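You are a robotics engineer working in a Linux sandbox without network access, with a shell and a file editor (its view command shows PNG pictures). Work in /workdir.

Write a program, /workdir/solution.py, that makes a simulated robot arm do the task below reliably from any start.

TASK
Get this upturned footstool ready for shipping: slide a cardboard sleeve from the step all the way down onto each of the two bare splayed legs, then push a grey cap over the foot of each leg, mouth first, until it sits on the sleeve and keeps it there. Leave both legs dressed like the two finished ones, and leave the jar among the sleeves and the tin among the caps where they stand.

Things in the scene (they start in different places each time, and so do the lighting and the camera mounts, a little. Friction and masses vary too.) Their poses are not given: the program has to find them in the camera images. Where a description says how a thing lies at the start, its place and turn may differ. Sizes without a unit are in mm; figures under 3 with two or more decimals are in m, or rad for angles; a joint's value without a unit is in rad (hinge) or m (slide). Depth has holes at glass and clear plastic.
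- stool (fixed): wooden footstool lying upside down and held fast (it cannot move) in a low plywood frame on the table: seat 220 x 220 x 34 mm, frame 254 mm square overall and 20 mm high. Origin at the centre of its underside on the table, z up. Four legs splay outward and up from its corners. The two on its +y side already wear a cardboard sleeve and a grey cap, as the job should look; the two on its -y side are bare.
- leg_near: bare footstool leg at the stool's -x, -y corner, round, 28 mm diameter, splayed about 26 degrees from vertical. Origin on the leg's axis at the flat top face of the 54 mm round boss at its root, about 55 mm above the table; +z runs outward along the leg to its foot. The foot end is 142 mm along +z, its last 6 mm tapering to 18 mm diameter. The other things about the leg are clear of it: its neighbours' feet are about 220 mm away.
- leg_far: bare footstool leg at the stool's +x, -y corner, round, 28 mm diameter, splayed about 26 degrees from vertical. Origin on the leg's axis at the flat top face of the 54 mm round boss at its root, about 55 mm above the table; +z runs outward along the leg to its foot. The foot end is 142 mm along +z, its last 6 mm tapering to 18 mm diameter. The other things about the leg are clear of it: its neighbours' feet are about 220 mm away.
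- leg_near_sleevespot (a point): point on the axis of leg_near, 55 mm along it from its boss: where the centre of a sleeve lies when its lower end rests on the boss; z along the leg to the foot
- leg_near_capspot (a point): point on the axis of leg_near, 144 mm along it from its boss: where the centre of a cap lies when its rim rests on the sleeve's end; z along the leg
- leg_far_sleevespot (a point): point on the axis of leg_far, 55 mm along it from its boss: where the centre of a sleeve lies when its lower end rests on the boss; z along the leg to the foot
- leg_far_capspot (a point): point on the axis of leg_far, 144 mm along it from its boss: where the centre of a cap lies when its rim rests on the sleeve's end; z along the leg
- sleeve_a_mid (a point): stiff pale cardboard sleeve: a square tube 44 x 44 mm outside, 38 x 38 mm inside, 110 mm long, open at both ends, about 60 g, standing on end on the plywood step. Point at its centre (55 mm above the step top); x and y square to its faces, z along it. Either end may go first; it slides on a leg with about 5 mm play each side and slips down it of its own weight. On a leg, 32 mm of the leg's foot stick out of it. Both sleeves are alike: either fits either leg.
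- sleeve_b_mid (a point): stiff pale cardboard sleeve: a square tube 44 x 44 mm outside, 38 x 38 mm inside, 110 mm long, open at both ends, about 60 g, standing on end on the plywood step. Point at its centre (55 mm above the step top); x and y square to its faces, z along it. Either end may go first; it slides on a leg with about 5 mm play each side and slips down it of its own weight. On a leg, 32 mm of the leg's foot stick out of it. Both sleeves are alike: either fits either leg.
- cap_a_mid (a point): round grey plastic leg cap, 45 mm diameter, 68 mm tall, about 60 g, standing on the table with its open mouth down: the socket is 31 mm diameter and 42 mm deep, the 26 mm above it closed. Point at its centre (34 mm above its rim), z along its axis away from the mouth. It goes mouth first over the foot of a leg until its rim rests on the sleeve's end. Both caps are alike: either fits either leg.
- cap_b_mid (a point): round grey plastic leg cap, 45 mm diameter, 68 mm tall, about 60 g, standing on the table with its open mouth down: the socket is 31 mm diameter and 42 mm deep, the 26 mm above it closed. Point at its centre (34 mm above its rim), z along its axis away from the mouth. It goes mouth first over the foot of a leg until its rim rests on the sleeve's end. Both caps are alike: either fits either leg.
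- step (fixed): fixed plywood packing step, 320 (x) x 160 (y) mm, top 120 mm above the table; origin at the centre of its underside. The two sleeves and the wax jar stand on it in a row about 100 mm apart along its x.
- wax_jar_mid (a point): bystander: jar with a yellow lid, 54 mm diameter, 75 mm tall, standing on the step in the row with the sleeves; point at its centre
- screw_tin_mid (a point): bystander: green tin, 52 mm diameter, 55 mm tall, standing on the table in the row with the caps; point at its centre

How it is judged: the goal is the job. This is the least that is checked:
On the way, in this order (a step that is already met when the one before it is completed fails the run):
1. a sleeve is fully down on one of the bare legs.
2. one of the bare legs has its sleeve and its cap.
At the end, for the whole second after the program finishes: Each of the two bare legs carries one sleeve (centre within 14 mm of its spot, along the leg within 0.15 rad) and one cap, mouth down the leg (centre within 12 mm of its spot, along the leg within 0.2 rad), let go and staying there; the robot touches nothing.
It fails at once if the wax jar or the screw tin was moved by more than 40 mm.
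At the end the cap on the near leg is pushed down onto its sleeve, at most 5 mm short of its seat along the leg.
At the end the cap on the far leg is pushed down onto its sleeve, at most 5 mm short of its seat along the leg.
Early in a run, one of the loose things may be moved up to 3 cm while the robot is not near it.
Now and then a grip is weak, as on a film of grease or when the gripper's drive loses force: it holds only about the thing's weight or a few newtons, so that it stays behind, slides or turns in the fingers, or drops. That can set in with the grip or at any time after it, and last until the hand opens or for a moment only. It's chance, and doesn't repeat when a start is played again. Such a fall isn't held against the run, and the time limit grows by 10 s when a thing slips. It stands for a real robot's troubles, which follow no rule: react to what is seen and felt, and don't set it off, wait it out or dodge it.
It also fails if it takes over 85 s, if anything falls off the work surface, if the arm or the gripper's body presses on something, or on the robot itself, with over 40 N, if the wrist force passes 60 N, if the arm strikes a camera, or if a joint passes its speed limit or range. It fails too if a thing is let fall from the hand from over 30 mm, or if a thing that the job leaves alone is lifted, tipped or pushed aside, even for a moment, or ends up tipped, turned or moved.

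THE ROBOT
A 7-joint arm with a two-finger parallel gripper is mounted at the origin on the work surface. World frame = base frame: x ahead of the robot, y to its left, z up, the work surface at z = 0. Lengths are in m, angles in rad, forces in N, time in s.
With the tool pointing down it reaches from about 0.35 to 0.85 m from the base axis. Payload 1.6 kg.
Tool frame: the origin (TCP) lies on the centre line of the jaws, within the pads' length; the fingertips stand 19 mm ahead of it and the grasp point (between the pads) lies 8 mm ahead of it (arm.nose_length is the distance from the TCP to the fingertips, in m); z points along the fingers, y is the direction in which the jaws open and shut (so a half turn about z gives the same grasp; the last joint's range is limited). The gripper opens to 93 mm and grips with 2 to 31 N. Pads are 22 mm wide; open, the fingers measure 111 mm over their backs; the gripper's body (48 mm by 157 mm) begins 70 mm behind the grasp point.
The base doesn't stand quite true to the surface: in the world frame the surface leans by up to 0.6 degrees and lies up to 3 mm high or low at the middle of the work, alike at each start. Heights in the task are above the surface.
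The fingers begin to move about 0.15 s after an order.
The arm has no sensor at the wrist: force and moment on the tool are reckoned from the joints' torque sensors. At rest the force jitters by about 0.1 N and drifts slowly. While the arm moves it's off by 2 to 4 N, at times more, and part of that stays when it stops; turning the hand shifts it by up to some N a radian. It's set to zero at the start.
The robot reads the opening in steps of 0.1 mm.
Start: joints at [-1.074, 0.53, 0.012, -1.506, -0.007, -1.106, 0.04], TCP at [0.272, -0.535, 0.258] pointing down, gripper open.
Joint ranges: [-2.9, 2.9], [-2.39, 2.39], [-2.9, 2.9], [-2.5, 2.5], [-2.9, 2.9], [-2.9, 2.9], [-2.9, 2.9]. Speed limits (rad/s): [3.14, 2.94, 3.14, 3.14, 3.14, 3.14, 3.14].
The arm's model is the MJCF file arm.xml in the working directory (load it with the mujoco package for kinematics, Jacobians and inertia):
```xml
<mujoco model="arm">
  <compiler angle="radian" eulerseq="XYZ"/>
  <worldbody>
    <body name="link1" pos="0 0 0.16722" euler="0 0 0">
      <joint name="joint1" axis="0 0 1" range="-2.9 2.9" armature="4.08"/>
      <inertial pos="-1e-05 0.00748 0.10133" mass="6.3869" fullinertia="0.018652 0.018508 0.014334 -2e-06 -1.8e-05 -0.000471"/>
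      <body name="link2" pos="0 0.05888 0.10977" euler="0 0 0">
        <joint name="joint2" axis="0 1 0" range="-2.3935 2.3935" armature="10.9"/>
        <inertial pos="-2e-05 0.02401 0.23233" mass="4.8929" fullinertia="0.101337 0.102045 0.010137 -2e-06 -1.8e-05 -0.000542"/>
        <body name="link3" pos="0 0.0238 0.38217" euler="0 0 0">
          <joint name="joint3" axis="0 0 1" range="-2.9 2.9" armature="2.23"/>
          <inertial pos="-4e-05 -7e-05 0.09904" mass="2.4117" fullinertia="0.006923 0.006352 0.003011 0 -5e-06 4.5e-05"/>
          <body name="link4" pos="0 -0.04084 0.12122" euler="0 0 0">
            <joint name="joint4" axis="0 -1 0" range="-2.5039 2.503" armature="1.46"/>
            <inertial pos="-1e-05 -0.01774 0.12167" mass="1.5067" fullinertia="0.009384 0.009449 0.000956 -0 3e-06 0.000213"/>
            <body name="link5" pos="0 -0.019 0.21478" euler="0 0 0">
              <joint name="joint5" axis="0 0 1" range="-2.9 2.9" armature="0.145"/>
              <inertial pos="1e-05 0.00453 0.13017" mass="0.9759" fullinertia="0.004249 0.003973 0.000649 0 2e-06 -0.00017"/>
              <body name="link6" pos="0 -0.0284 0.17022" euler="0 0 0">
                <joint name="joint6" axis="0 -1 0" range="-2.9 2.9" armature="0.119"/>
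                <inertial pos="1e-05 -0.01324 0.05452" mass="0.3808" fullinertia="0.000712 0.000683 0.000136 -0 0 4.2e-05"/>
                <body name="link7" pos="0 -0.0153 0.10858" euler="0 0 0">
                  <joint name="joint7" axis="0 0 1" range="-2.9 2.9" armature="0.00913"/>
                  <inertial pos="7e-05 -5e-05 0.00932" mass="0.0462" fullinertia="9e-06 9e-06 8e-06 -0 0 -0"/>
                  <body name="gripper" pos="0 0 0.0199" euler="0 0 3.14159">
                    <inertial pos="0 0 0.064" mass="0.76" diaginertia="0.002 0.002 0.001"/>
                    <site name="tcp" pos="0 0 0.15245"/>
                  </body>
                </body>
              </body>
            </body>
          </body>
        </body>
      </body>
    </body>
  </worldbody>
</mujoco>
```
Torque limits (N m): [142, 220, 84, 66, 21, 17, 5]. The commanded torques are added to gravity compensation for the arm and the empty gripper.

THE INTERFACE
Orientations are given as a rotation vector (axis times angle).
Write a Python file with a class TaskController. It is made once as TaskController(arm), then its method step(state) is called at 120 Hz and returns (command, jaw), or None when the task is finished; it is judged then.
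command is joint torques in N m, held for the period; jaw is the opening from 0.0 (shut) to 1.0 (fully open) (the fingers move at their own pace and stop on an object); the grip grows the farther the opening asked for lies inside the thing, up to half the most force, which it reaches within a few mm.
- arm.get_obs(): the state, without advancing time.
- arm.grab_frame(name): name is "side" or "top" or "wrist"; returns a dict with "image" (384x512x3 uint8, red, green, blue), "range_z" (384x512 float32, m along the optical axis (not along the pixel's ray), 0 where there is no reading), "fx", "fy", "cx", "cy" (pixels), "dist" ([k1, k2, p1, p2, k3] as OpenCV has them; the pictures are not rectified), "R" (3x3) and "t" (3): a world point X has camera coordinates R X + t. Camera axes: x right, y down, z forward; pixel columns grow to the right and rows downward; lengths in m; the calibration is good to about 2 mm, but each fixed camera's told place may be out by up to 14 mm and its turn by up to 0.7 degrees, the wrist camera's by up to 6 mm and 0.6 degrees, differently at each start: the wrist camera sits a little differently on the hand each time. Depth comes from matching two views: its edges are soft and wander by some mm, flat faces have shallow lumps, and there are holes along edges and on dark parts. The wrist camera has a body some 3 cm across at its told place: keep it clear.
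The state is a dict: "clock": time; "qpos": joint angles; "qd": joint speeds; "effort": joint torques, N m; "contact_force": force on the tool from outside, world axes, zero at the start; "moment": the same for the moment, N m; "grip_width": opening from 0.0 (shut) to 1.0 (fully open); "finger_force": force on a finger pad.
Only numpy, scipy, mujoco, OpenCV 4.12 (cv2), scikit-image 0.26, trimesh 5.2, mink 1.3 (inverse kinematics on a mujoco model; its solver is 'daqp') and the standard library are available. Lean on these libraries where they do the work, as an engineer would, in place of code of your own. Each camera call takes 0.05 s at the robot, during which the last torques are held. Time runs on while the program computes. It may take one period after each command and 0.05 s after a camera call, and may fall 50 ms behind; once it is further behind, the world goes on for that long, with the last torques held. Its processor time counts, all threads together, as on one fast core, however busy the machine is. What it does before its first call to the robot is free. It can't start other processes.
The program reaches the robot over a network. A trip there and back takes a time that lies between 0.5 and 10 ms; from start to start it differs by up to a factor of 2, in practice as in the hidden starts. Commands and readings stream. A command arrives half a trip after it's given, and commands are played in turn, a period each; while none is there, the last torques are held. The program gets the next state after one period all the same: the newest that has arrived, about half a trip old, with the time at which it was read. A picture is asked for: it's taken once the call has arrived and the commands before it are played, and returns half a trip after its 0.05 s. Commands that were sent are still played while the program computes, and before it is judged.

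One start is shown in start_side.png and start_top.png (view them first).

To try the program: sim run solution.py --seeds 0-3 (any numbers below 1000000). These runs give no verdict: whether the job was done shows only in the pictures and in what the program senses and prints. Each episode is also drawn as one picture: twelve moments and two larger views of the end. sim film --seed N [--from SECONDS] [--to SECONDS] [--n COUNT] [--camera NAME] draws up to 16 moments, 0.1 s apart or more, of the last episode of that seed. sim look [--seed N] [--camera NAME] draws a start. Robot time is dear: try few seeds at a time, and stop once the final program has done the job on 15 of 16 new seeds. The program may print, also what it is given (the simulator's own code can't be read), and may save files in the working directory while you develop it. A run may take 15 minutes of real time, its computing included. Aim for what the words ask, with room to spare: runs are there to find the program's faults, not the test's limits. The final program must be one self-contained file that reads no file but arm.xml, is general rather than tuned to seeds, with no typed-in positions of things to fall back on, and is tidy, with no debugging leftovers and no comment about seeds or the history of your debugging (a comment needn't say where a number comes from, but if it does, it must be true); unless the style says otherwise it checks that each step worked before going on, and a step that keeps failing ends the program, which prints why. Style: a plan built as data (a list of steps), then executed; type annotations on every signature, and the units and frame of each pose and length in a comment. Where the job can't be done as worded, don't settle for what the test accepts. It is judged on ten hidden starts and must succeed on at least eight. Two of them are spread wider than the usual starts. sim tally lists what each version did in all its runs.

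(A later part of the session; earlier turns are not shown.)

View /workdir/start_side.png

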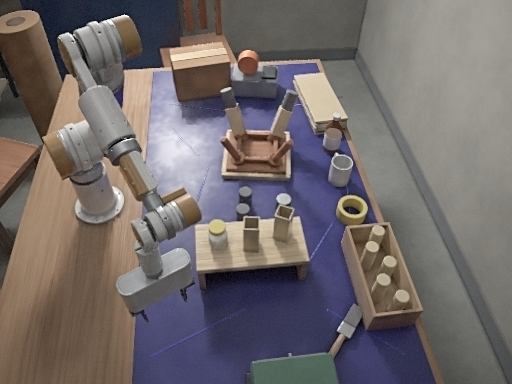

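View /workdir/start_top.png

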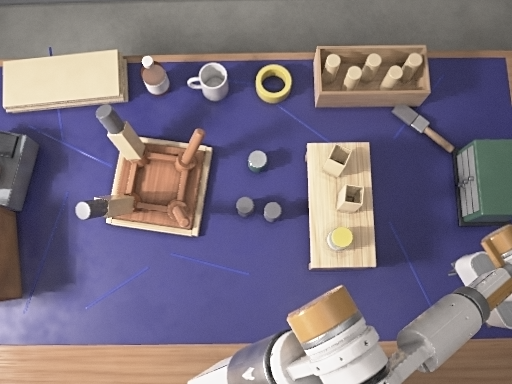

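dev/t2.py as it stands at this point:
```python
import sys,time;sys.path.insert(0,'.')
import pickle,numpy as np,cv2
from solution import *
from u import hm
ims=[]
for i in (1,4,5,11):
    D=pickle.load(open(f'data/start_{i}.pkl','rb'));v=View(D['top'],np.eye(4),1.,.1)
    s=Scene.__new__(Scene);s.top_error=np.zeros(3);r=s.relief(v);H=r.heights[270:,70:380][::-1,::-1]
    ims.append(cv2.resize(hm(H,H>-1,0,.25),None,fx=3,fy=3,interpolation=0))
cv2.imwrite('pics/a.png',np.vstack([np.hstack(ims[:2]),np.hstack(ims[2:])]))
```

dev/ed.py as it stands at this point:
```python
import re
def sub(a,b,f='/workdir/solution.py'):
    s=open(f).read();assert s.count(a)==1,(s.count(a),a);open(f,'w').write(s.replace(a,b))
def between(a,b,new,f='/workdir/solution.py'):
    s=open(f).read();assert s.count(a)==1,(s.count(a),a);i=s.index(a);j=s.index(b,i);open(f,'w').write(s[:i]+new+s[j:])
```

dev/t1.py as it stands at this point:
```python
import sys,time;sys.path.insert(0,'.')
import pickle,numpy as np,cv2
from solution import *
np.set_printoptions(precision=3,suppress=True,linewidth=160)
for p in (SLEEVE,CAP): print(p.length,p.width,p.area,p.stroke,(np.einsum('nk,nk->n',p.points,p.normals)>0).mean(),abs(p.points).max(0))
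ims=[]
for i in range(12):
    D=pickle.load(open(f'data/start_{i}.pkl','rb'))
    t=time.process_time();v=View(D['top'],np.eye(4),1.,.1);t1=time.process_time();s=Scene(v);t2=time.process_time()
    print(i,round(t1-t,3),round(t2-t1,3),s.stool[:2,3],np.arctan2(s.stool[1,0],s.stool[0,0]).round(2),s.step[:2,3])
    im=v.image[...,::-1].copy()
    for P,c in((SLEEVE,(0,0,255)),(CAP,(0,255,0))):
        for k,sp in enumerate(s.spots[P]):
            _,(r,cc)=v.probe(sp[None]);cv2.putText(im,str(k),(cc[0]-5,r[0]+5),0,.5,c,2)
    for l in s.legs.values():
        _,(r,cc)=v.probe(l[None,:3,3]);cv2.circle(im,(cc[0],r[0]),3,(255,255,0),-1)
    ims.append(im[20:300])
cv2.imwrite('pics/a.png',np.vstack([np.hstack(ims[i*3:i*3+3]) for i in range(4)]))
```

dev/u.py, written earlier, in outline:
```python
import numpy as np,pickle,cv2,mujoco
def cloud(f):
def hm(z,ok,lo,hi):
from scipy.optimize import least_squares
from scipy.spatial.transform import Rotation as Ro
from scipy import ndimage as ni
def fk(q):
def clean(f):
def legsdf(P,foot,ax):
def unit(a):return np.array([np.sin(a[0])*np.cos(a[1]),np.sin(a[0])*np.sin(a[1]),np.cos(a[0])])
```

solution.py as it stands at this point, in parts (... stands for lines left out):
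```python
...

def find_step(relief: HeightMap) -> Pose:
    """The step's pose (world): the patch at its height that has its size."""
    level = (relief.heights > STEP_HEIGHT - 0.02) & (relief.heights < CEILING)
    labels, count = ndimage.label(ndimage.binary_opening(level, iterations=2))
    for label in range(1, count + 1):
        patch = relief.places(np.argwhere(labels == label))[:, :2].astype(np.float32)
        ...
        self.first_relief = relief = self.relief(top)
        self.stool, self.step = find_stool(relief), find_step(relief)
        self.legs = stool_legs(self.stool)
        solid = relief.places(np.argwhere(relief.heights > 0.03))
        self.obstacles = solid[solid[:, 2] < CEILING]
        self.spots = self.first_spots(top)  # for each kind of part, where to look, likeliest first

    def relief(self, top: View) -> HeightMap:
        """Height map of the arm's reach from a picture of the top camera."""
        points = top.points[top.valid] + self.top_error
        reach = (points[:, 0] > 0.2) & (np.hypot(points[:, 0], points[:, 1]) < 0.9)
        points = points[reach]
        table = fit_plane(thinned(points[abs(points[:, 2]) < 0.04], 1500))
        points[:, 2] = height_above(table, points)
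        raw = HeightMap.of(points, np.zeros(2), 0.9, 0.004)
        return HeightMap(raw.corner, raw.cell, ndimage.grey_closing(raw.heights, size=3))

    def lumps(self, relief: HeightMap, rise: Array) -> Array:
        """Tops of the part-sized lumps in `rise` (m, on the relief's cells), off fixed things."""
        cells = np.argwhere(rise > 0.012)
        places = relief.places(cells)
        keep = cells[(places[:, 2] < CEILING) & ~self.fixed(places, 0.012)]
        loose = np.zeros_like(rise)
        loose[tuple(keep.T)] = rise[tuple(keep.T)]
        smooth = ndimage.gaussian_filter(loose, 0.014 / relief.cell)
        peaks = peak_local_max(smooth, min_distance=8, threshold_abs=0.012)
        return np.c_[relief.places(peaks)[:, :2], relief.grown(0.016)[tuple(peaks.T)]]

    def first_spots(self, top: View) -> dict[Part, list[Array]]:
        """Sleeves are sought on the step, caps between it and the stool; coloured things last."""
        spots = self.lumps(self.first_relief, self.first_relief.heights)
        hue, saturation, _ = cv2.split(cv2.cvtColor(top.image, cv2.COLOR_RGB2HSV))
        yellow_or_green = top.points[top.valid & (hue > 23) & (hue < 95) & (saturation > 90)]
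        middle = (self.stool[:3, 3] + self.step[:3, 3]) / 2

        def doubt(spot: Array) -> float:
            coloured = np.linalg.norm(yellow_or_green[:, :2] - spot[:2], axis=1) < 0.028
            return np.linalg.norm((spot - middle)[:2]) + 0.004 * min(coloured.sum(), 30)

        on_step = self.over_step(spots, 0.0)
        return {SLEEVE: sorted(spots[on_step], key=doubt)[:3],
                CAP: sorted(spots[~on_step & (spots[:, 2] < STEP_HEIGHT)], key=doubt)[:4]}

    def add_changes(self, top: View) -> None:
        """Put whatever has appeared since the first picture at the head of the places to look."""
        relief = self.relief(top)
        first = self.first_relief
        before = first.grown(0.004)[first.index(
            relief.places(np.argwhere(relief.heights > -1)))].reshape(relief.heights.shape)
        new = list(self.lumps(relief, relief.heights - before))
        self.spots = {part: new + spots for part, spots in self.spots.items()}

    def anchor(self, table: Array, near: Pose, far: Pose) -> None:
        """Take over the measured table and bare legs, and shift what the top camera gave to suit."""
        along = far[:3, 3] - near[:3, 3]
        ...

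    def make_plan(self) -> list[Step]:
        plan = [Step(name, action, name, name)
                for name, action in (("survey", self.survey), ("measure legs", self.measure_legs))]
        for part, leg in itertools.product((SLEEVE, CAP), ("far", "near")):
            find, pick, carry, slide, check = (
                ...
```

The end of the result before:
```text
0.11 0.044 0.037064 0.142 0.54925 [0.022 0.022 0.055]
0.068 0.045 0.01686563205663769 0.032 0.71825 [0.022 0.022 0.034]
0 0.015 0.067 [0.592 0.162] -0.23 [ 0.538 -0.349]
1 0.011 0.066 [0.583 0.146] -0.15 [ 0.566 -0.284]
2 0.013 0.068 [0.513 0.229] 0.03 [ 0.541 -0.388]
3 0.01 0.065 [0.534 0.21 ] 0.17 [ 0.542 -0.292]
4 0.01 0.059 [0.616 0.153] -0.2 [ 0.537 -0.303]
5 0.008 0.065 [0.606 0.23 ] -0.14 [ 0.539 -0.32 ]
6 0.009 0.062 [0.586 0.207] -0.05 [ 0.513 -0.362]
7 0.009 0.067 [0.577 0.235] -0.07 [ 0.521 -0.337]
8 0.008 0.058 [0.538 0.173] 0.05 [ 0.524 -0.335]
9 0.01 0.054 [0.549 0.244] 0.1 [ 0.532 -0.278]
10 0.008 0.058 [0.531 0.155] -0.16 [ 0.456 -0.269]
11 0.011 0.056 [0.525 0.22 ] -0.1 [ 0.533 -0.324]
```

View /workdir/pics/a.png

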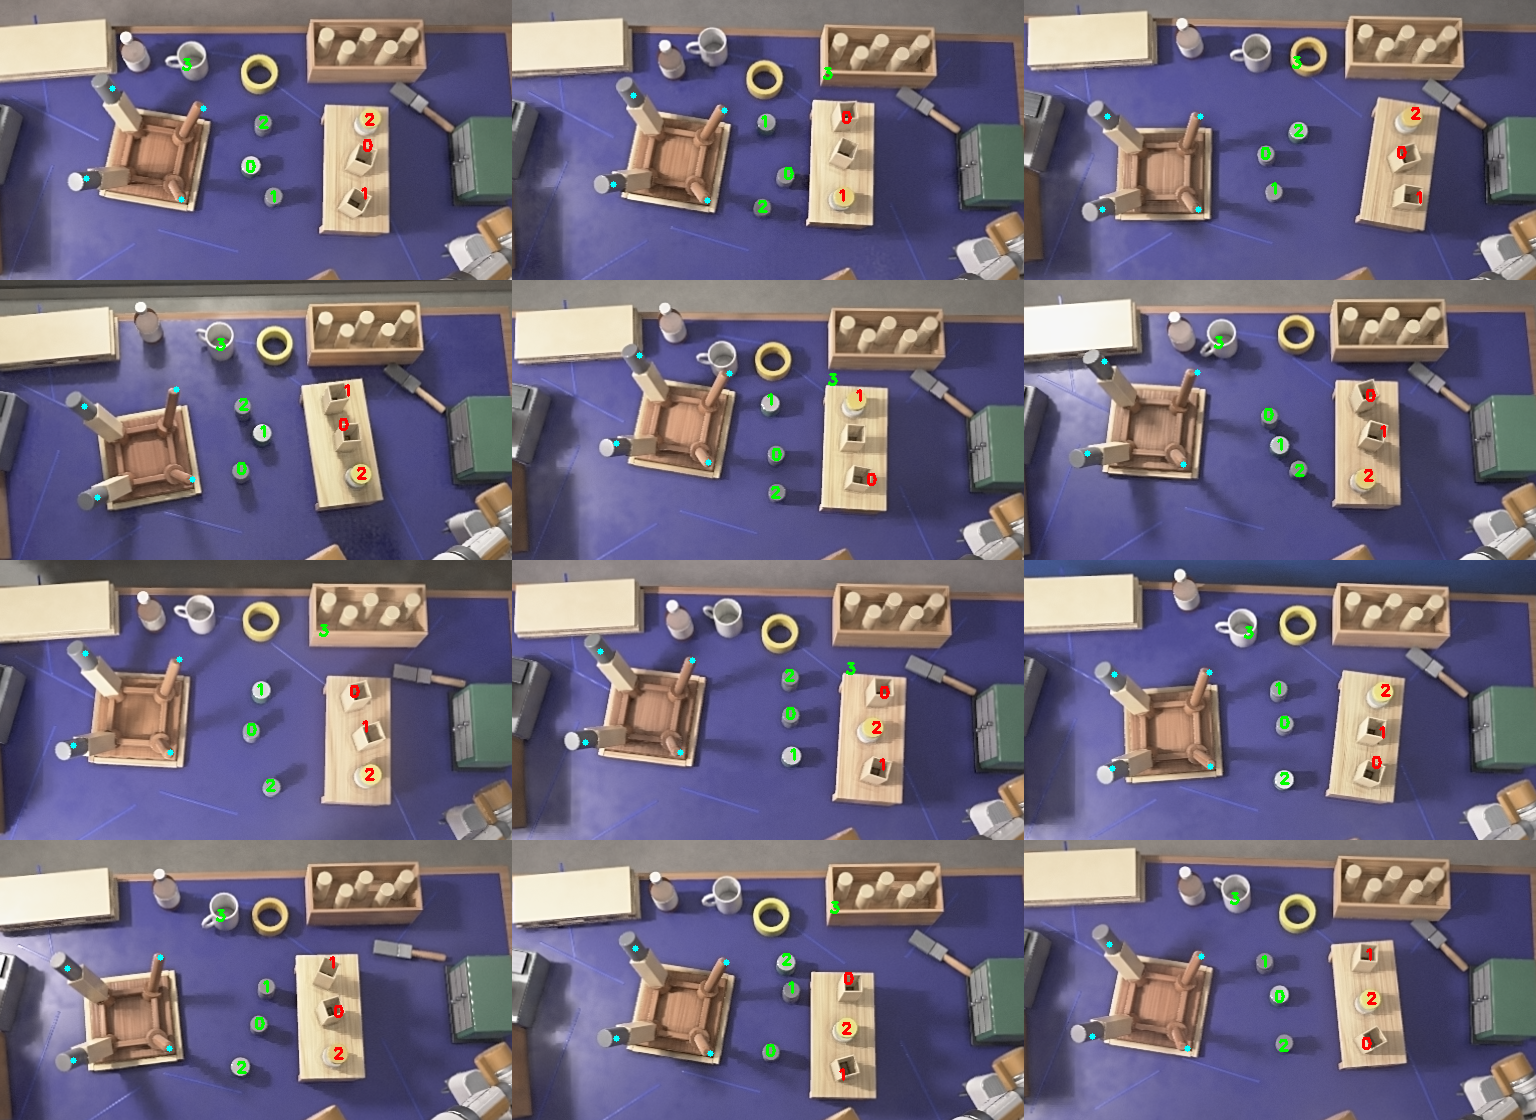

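```bash
cd /workdir; python dev/t2.py
```

View /workdir/pics/a.png

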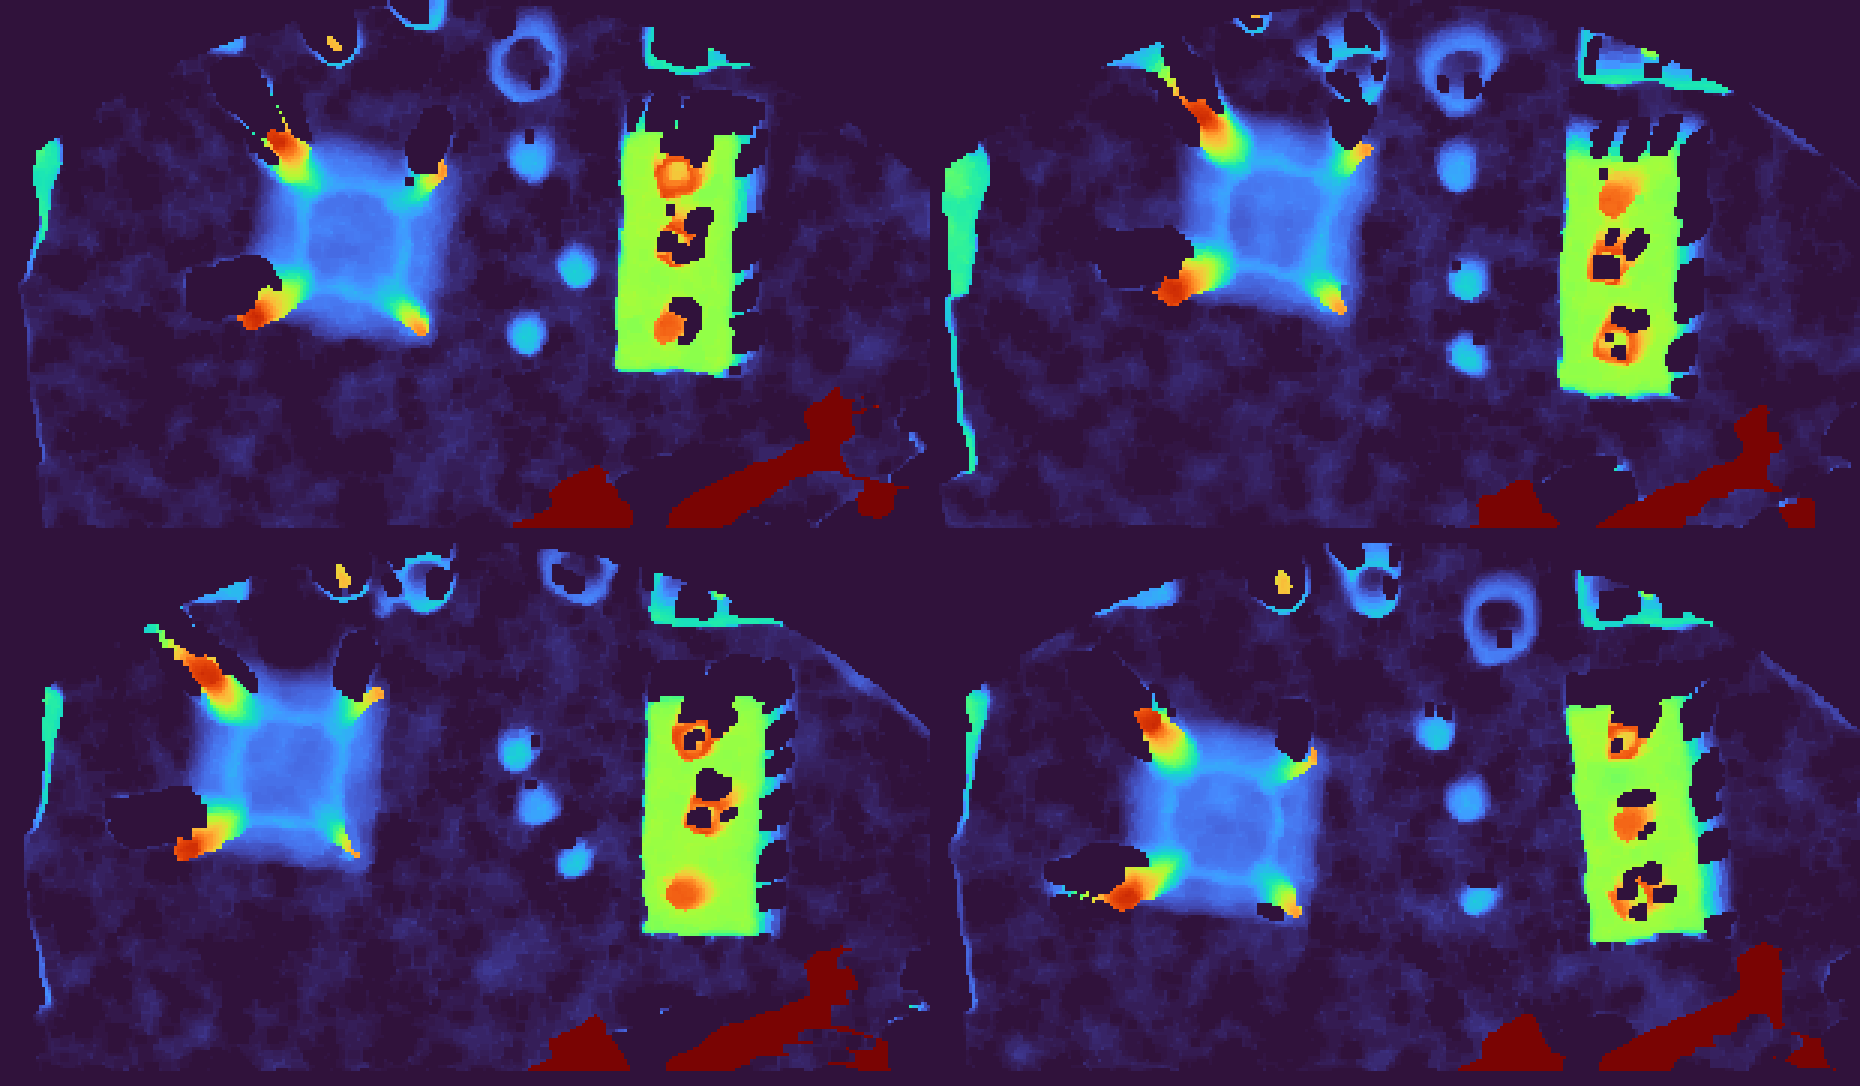

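```bash
cd /workdir; cat > dev/e2.py <<'E'
from ed import *
between('    def relief(self, top','    def anchor(','''    def relief(self, top: View) -> HeightMap:
        """Height map of the arm's reach from a picture of the top camera."""
        points = top.points[top.valid] + self.top_error
        points = points[(points[:, 0] > 0.2) & (np.hypot(points[:, 0], points[:, 1]) < 0.9)
                        & (points[:, 2] < CEILING)]
        table = fit_plane(thinned(points[abs(points[:, 2]) < 0.04], 1500))
        points[:, 2] = height_above(table, points)
        raw = HeightMap.of(points, np.zeros(2), 0.9, 0.004)
        return HeightMap(raw.corner, raw.cell, ndimage.grey_closing(raw.heights, size=3))

    def lumps(self, relief: HeightMap, floor: Callable[[Array], Array]) -> Array:
        """Tops of loose, part-sized lumps that rise over `floor`, a height (m) for each point."""
        cells = np.argwhere(relief.heights > 0.012)
        places = relief.places(cells)
        rise = np.zeros_like(relief.heights)
        rise[tuple(cells.T)] = (places[:, 2] - floor(places)).clip(0) * ~self.fixed(places, 0.012)
        smooth = ndimage.gaussian_filter(ndimage.grey_closing(rise ** 2, size=7), 0.012 / relief.cell)
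        peaks = peak_local_max(smooth, footprint=np.ones((5, 5)), min_distance=11, p_norm=2,
                               threshold_abs=0.018 ** 2)
        return np.c_[relief.places(peaks)[:, :2], relief.grown(0.016)[tuple(peaks.T)]]

    def first_spots(self, top: View) -> dict[Part, list[Array]]:
        """Sleeves are sought on the step, the yellow lid last; caps between it and the stool."""
        spots = self.lumps(self.first_relief, lambda places: STEP_HEIGHT * self.over_step(places, 0.015))
        hue, saturation, _ = cv2.split(cv2.cvtColor(top.image, cv2.COLOR_RGB2HSV))
        yellow = top.points[top.valid & (hue > 23) & (hue < 40) & (saturation > 90)]
        middle = (self.stool[:3, 3] + self.step[:3, 3]) / 2
        on_step = self.over_step(spots, 0.0)
        sleeves = sorted(spots[on_step],
                         key=lambda spot: (np.linalg.norm(yellow - spot, axis=1) < 0.03).sum())
        caps = sorted(spots[~on_step & (spots[:, 2] < STEP_HEIGHT)],
                      key=lambda spot: np.linalg.norm((spot - middle)[:2]))
        return {SLEEVE: sleeves, CAP: caps[:4]}

    def add_changes(self, top: View) -> None:
        """Put whatever has appeared since the first picture at the head of the places to look."""
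        first = self.first_relief
        new = self.lumps(self.relief(top), lambda places: first.grown(0.004)[first.index(places)])
        self.spots = {part: [*new, *spots] for part, spots in self.spots.items()}

''')
sub('''        solid = relief.places(np.argwhere(relief.heights > 0.03))
        self.obstacles = solid[solid[:, 2] < CEILING]
''','''        self.obstacles = relief.places(np.argwhere(relief.heights > 0.03))
''')
sub('''    level = (relief.heights > STEP_HEIGHT - 0.02) & (relief.heights < CEILING)
''','''    level = relief.heights > STEP_HEIGHT - 0.02
''')
E
python dev/e2.py; python dev/t1.py >/dev/null
cat > dev/hook.py <<'E'


# ---- dev recording
import pickle, os, time
np.set_printoptions(precision=4,suppress=True,linewidth=170)
_Base=TaskController
_bm=best_match
REC={'frames':[],'log':[],'matches':[],'ev':[]}
def best_match(part,guesses,view,mask,freedom,tries):
    m=_bm(part,guesses,view,mask,freedom,tries)
    REC['matches'].append((len(REC['frames'])-1,part.name,m.pose,m.seen,m.missing,view.pose))
    if VERB: print(f'      match f{len(REC["frames"])-1} {part.name} n={len(guesses)} seen {m.seen*1e6:.0f} miss {m.missing*1e6:.0f}',m.pose[:3,3],m.pose[:3,2].round(3))
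    return m
VERB=int('@VERB@')
class _Arm:
    def __init__(s,a,c): s.a=a;s.c=c
    def get_obs(s): return s.a.get_obs()
    def grab_frame(s,n):
        f=s.a.grab_frame(n);g=dict(f);g.update(name=n,q=s.c.robot.state['qpos'].copy(),clock=s.c.robot.state['clock'],step=s.c.cur);REC['frames'].append(g);return f
class TaskController(_Base):
    def __init__(s,arm):
        s.cur='';super().__init__(_Arm(arm,s));s.t0=None
    def make_plan(s):
        def wrap(st):
            def act():
                s.cur=st.name;REC['ev'].append((s.robot.state['clock'],st.name))
                if VERB: s.say('> '+st.name)
                yield from st.action()
                if st.name=='measure legs':
                    L=s.scene.legs;REC['cal']=(s.correction,s.depth_scale,s.mount)
                    s.say(f"cal {s.correction[:3,3]*1e3} {Rotation.from_matrix(s.correction[:3,:3]).as_rotvec()*1e3} {s.depth_scale:.4f} table {s.scene.table*1e3} top {s.scene.top_error[:2]*1e3}")
                    s.say(f"legs {L['near'][:3,3]} {L['far'][:3,3]} d {np.linalg.norm(L['near'][:3,3]-L['far'][:3,3]):.4f} splay {np.arccos([L['near'][2,2],L['far'][2,2]])} ang {axis_angle(L['near'],L['far']):.4f}")
                if st.name.startswith('find') and VERB:
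                    g=s.grasp;print(f"      grasp tilt {np.degrees(np.arccos(-g.hold[2,2])):.0f} yaw {np.degrees(split_turn(g.tool)[0]):.0f} roll {np.degrees(g.roll):.0f} at",g.tool[:3,3])
            return Step(st.name,act,st.after_failure,st.after_drop)
        return [wrap(p) for p in super().make_plan()]
    def measure_hold(s,part):
        r=yield from super().measure_hold(part)
        if VERB: print(f'      hold slide {r[0]*1e3:.1f} turn {r[1]:.3f} w {s.robot.opening*1e3:.1f} ff {s.robot.state["finger_force"]:.1f}',to_local(s.hold,GRASP_POINT)*1e3)
        return r
    def step(s,st):
        try: c=super().step(st)
        except Exception:
            import traceback;traceback.print_exc();print(traceback.format_exc());c=None
        REC['log'].append(np.r_[st['clock'],st['qpos'],s.robot.target,st['contact_force'],st['grip_width'],st['finger_force'],s.robot.jaw])
        s.tamper(st)
        if c is None or (st['clock']>84 and not s.t0):
            s.t0=1
            REC['scene']={k:v for k,v in vars(s.scene).items() if k in('table','stool','step','legs','obstacles','top_error')} if hasattr(s,'scene') else None
            fn=f'/workdir/data/run_{s.scene.stool[0,3]*1e3:.0f}_{os.getpid()}_{int(time.time())%100000}.pkl';pickle.dump(REC,open(fn,'wb'));print(fn)
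        return c
    def tamper(s,st): pass
E
cat > dev/go.sh <<'E'
#!/bin/bash
# go.sh seeds verbose [extra]
cd /workdir; (cat solution.py; sed "s/@VERB@/${2:-1}/" dev/hook.py; [ -n "$3" ] && cat $3) > dev/run.py; sim run dev/run.py --seeds $1
E
chmod +x dev/go.sh; time dev/go.sh 0
```

View /workdir/pics/a.png

```text
seed 0: ran (65.6 s, 0.52 s of it while the program computed)
  peaks (forces smoothed over 0.04 s; joint_speed as a share of its limit): {'wrist_N': 16.9, 'joint_speed': 0.7}
  printed:
      0.0 s  > survey
      0.3 s  > measure legs
      6.1 s  measure legs: the pictures of the legs do not agree
      6.3 s  > measure legs
     11.8 s  measure legs: the pictures of the legs do not agree
     12.0 s  > measure legs
     17.5 s  cal [-2.2769 -4.0348  2.7889] [3.8967 8.6874 4.3272] 0.9968 table [-2.7798 -5.0104  3.1176] top [-5.0995  7.0185]
     17.5 s  legs [0.4507 0.0753 0.182 ] [0.6751 0.0364 0.1817] d 0.2277 splay [0.4481 0.4499] ang 0.6342
     17.6 s  > find the sleeve for the far leg
          match f11 sleeve n=960 seen 2640 miss 0 [ 0.5383 -0.35    0.1753] [0. 0. 1.]
          grasp tilt 20 yaw -22 roll -45 at [ 0.5408 -0.351   0.2158]
     19.1 s  > pick the sleeve for the far leg
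          match f12 sleeve n=1 seen 3187 miss 0 [ 0.5377 -0.3503  0.1755] [ 0. -0.  1.]
          match f13 sleeve n=1904 seen 3641 miss 0 [ 0.5375 -0.3502  0.1931] [ 0.003 -0.001  1.   ]
          hold slide 0.2 turn 0.003 w 43.8 ff 15.5 [ 0.0807 -0.     33.1985]
     22.1 s  > carry the sleeve for the far leg
          match f14 sleeve n=1904 seen 3603 miss 0 [0.6938 0.0109 0.2476] [ 0.256 -0.352  0.901]
          hold slide 0.1 turn 0.000 w 43.8 ff 15.5 [ 0.1375 -0.     33.1364]
     24.9 s  > slide on the sleeve for the far leg
          match f15 sleeve n=1904 seen 3596 miss 0 [0.685  0.0223 0.2168] [ 0.258 -0.35   0.901]
          hold slide 0.0 turn 0.001 w 43.8 ff 15.5 [ 0.1095 -0.     33.1563]
     27.9 s  > check the sleeve for the far leg
          match f16 sleeve n=1944 seen 2254 miss 29 [0.6539 0.0621 0.1009] [ 0.312 -0.364  0.877]
     29.0 s  the sleeve on the far leg is -0.2 mm from its seat
     29.1 s  > find the sleeve for the near leg
          match f17 sleeve n=912 seen 2910 miss 15 [ 0.4366 -0.3301  0.1754] [0. 0. 1.]
          grasp tilt 20 yaw -31 roll 45 at [ 0.4389 -0.3315  0.2159]
     30.9 s  > pick the sleeve for the near leg
          match f18 sleeve n=1 seen 3145 miss 9 [ 0.4349 -0.3297  0.1755] [ 0. -0.  1.]
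          match f19 sleeve n=1904 seen 3596 miss 6 [ 0.4348 -0.3296  0.1933] [ 0.002 -0.001  1.   ]
          hold slide 0.1 turn 0.002 w 43.8 ff 15.5 [ 0.1359 -0.     33.0025]
     33.9 s  > carry the sleeve for the near leg
          match f20 sleeve n=1904 seen 3588 miss 0 [0.4246 0.0575 0.2479] [-0.358 -0.244  0.901]
          hold slide 0.1 turn 0.001 w 43.8 ff 15.5 [ 0.1472 -0.     33.0616]
     36.7 s  > slide on the sleeve for the near leg
          match f21 sleeve n=1904 seen 3626 miss 0 [0.4368 0.0657 0.2174] [-0.358 -0.245  0.901]
          hold slide 0.1 turn 0.001 w 43.8 ff 15.5 [ 0.0786 -0.     32.9775]
     39.6 s  > check the sleeve for the near leg
          match f22 sleeve n=1944 seen 2302 miss 0 [0.4767 0.0935 0.1004] [-0.358 -0.252  0.899]
     40.9 s  the sleeve on the near leg is -0.3 mm from its seat
     41.0 s  > find the cap for the far leg
          match f23 cap n=4 seen 475 miss 2316 [ 0.5003 -0.128   0.0345] [0. 0. 1.]
          match f23 cap n=3024 seen 1372 miss 888 [ 0.5445 -0.0962  0.0337] [0.745 0.662 0.078]
          match f24 cap n=127 seen 1757 miss 15 [ 0.4682 -0.1474  0.0352] [0. 0. 1.]
          grasp tilt 20 yaw 88 roll -45 at [ 0.4683 -0.1447  0.0547]
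     43.2 s  > pick the cap for the far leg
          match f25 cap n=1 seen 1880 miss 4 [ 0.4694 -0.1484  0.0342] [-0.  0.  1.]
          match f26 cap n=1904 seen 2162 miss 3 [ 0.4694 -0.1488  0.0516] [0.    0.002 1.   ]
          hold slide 0.6 turn 0.002 w 44.7 ff 15.5 [ 0.2777 -0.     12.5377]
     46.5 s  > carry the cap for the far leg
          match f27 cap n=1904 seen 2114 miss 0 [0.6884 0.0184 0.2286] [ 0.256 -0.35   0.901]
          hold slide 0.1 turn 0.002 w 44.7 ff 15.5 [ 0.2105 -0.     12.6133]
     50.0 s  > slide on the cap for the far leg
          match f28 cap n=1904 seen 2126 miss 0 [0.6797 0.0299 0.1978] [ 0.258 -0.352  0.9  ]
          hold slide 0.0 turn 0.001 w 44.7 ff 15.5 [ 0.2245 -0.     12.6586]
     51.6 s  > check the cap for the far leg
          match f29 cap n=8 seen 2025 miss 0 [0.6773 0.033  0.1815] [ 0.321 -0.449  0.834]
     52.8 s  the cap on the far leg is -0.4 mm from its seat
     52.9 s  > find the cap for the near leg
          match f30 cap n=126 seen 1611 miss 15 [ 0.6748 -0.1096  0.0346] [0. 0. 1.]
          grasp tilt 0 yaw 125 roll 45 at [ 0.6748 -0.1096  0.0546]
     54.0 s  > pick the cap for the near leg
          match f31 cap n=1 seen 1312 miss 15 [ 0.676  -0.1096  0.0335] [0. 0. 1.]
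          match f32 cap n=1904 seen 1499 miss 0 [ 0.6756 -0.1092  0.0506] [ 0.001 -0.     1.   ]
          hold slide 0.8 turn 0.001 w 44.7 ff 15.5 [-0.4178 -0.     12.716 ]
     57.8 s  > carry the cap for the near leg
          match f33 cap n=1904 seen 1490 miss 0 [0.4333 0.0626 0.2255] [-0.356 -0.227  0.907]
          hold slide 3.7 turn 0.018 w 44.6 ff 15.5 [ 0.2331 -0.     16.3323]
     60.6 s  the cap slid 4 mm and turned 0.02 rad
          match f34 cap n=1904 seen 1448 miss 14 [0.4321 0.0625 0.2288] [-0.358 -0.243  0.902]
          hold slide 0.0 turn 0.001 w 44.6 ff 15.5 [ 0.261   0.     16.3316]
     61.2 s  > slide on the cap for the near leg
          match f35 cap n=1904 seen 1475 miss 5 [0.4444 0.0708 0.1984] [-0.358 -0.242  0.902]
          hold slide 0.1 turn 0.003 w 44.6 ff 15.5 [ 0.2002  0.     16.3175]
     62.8 s  > check the cap for the near leg
          match f36 cap n=8 seen 1469 miss 10 [0.4488 0.0733 0.1827] [-0.417 -0.29   0.862]
     64.1 s  the cap on the near leg is -0.3 mm from its seat
     64.1 s  both legs are dressed
    /workdir/data/run_582_11250_14113.pkl
seed 0 drawn, picture: /workdir/pics/film_15_0.png
1 run

real	1m29.918s
user	0m0.028s
sys	0m0.017s
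```

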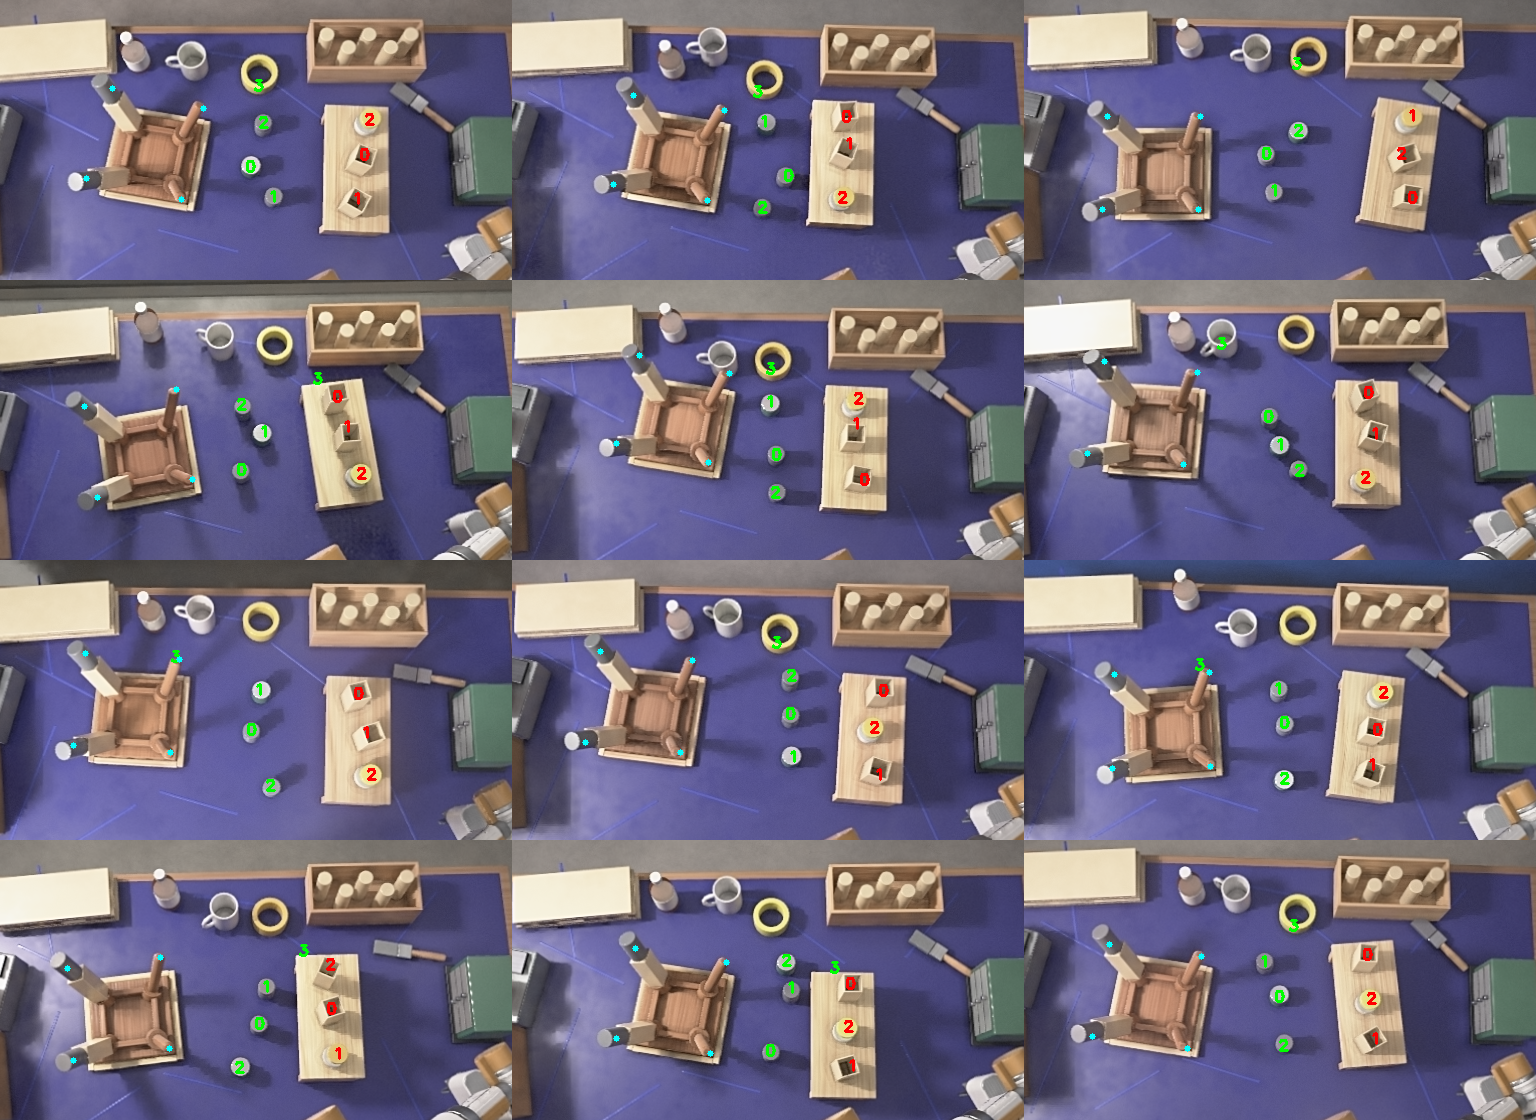

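View /workdir/pics/film_15_0.png

```bash
cd /workdir; cat > dev/show.py <<'E'
import sys;sys.path.insert(0,'.')
import pickle,numpy as np,cv2
from solution import *
from u import hm
R=pickle.load(open(sys.argv[1],'rb'));idx=[int(a) for a in sys.argv[2:]]
ims=[]
for i in idx:
    f=R['frames'][i];v=View(f,*R['cal'][:2],.03) if f['name']=='wrist' and 'cal' in R else View(f,np.eye(4),1.,.1)
    im=v.image[...,::-1].copy();d=hm(np.nan_to_num(v.points[...,2]),v.valid,-.02,.3)
    for k,name,pose,s,m,_ in R['matches']:
        if k==i:
            P=SLEEVE if name=='sleeve' else CAP
            e=P.points[abs(P.points[:,2])>P.length/2-.001];e=e[np.linalg.norm(e[:,:2],ord=np.inf if P.square else 2,axis=1)>P.width/2-.001]
            _,(r,c)=v.probe(to_parent(pose,e));lead=e[:,2]<0;im[r[lead],c[lead]]=(0,0,255);im[r[~lead],c[~lead]]=(0,255,0)
    cv2.putText(im,f"{i} {f['clock']:.1f} {f['step']}",(5,375),0,.45,(0,0,255),1)
    ims.append(np.hstack([im,d]))
if len(ims)%2: ims.append(ims[0]*0)
cv2.imwrite('pics/a.png',np.vstack([np.hstack(ims[i:i+2]) for i in range(0,len(ims),2)]))
E
python dev/show.py data/run_582*.pkl 2 3 4 13 16 24 29 32
```

View /workdir/pics/a.png

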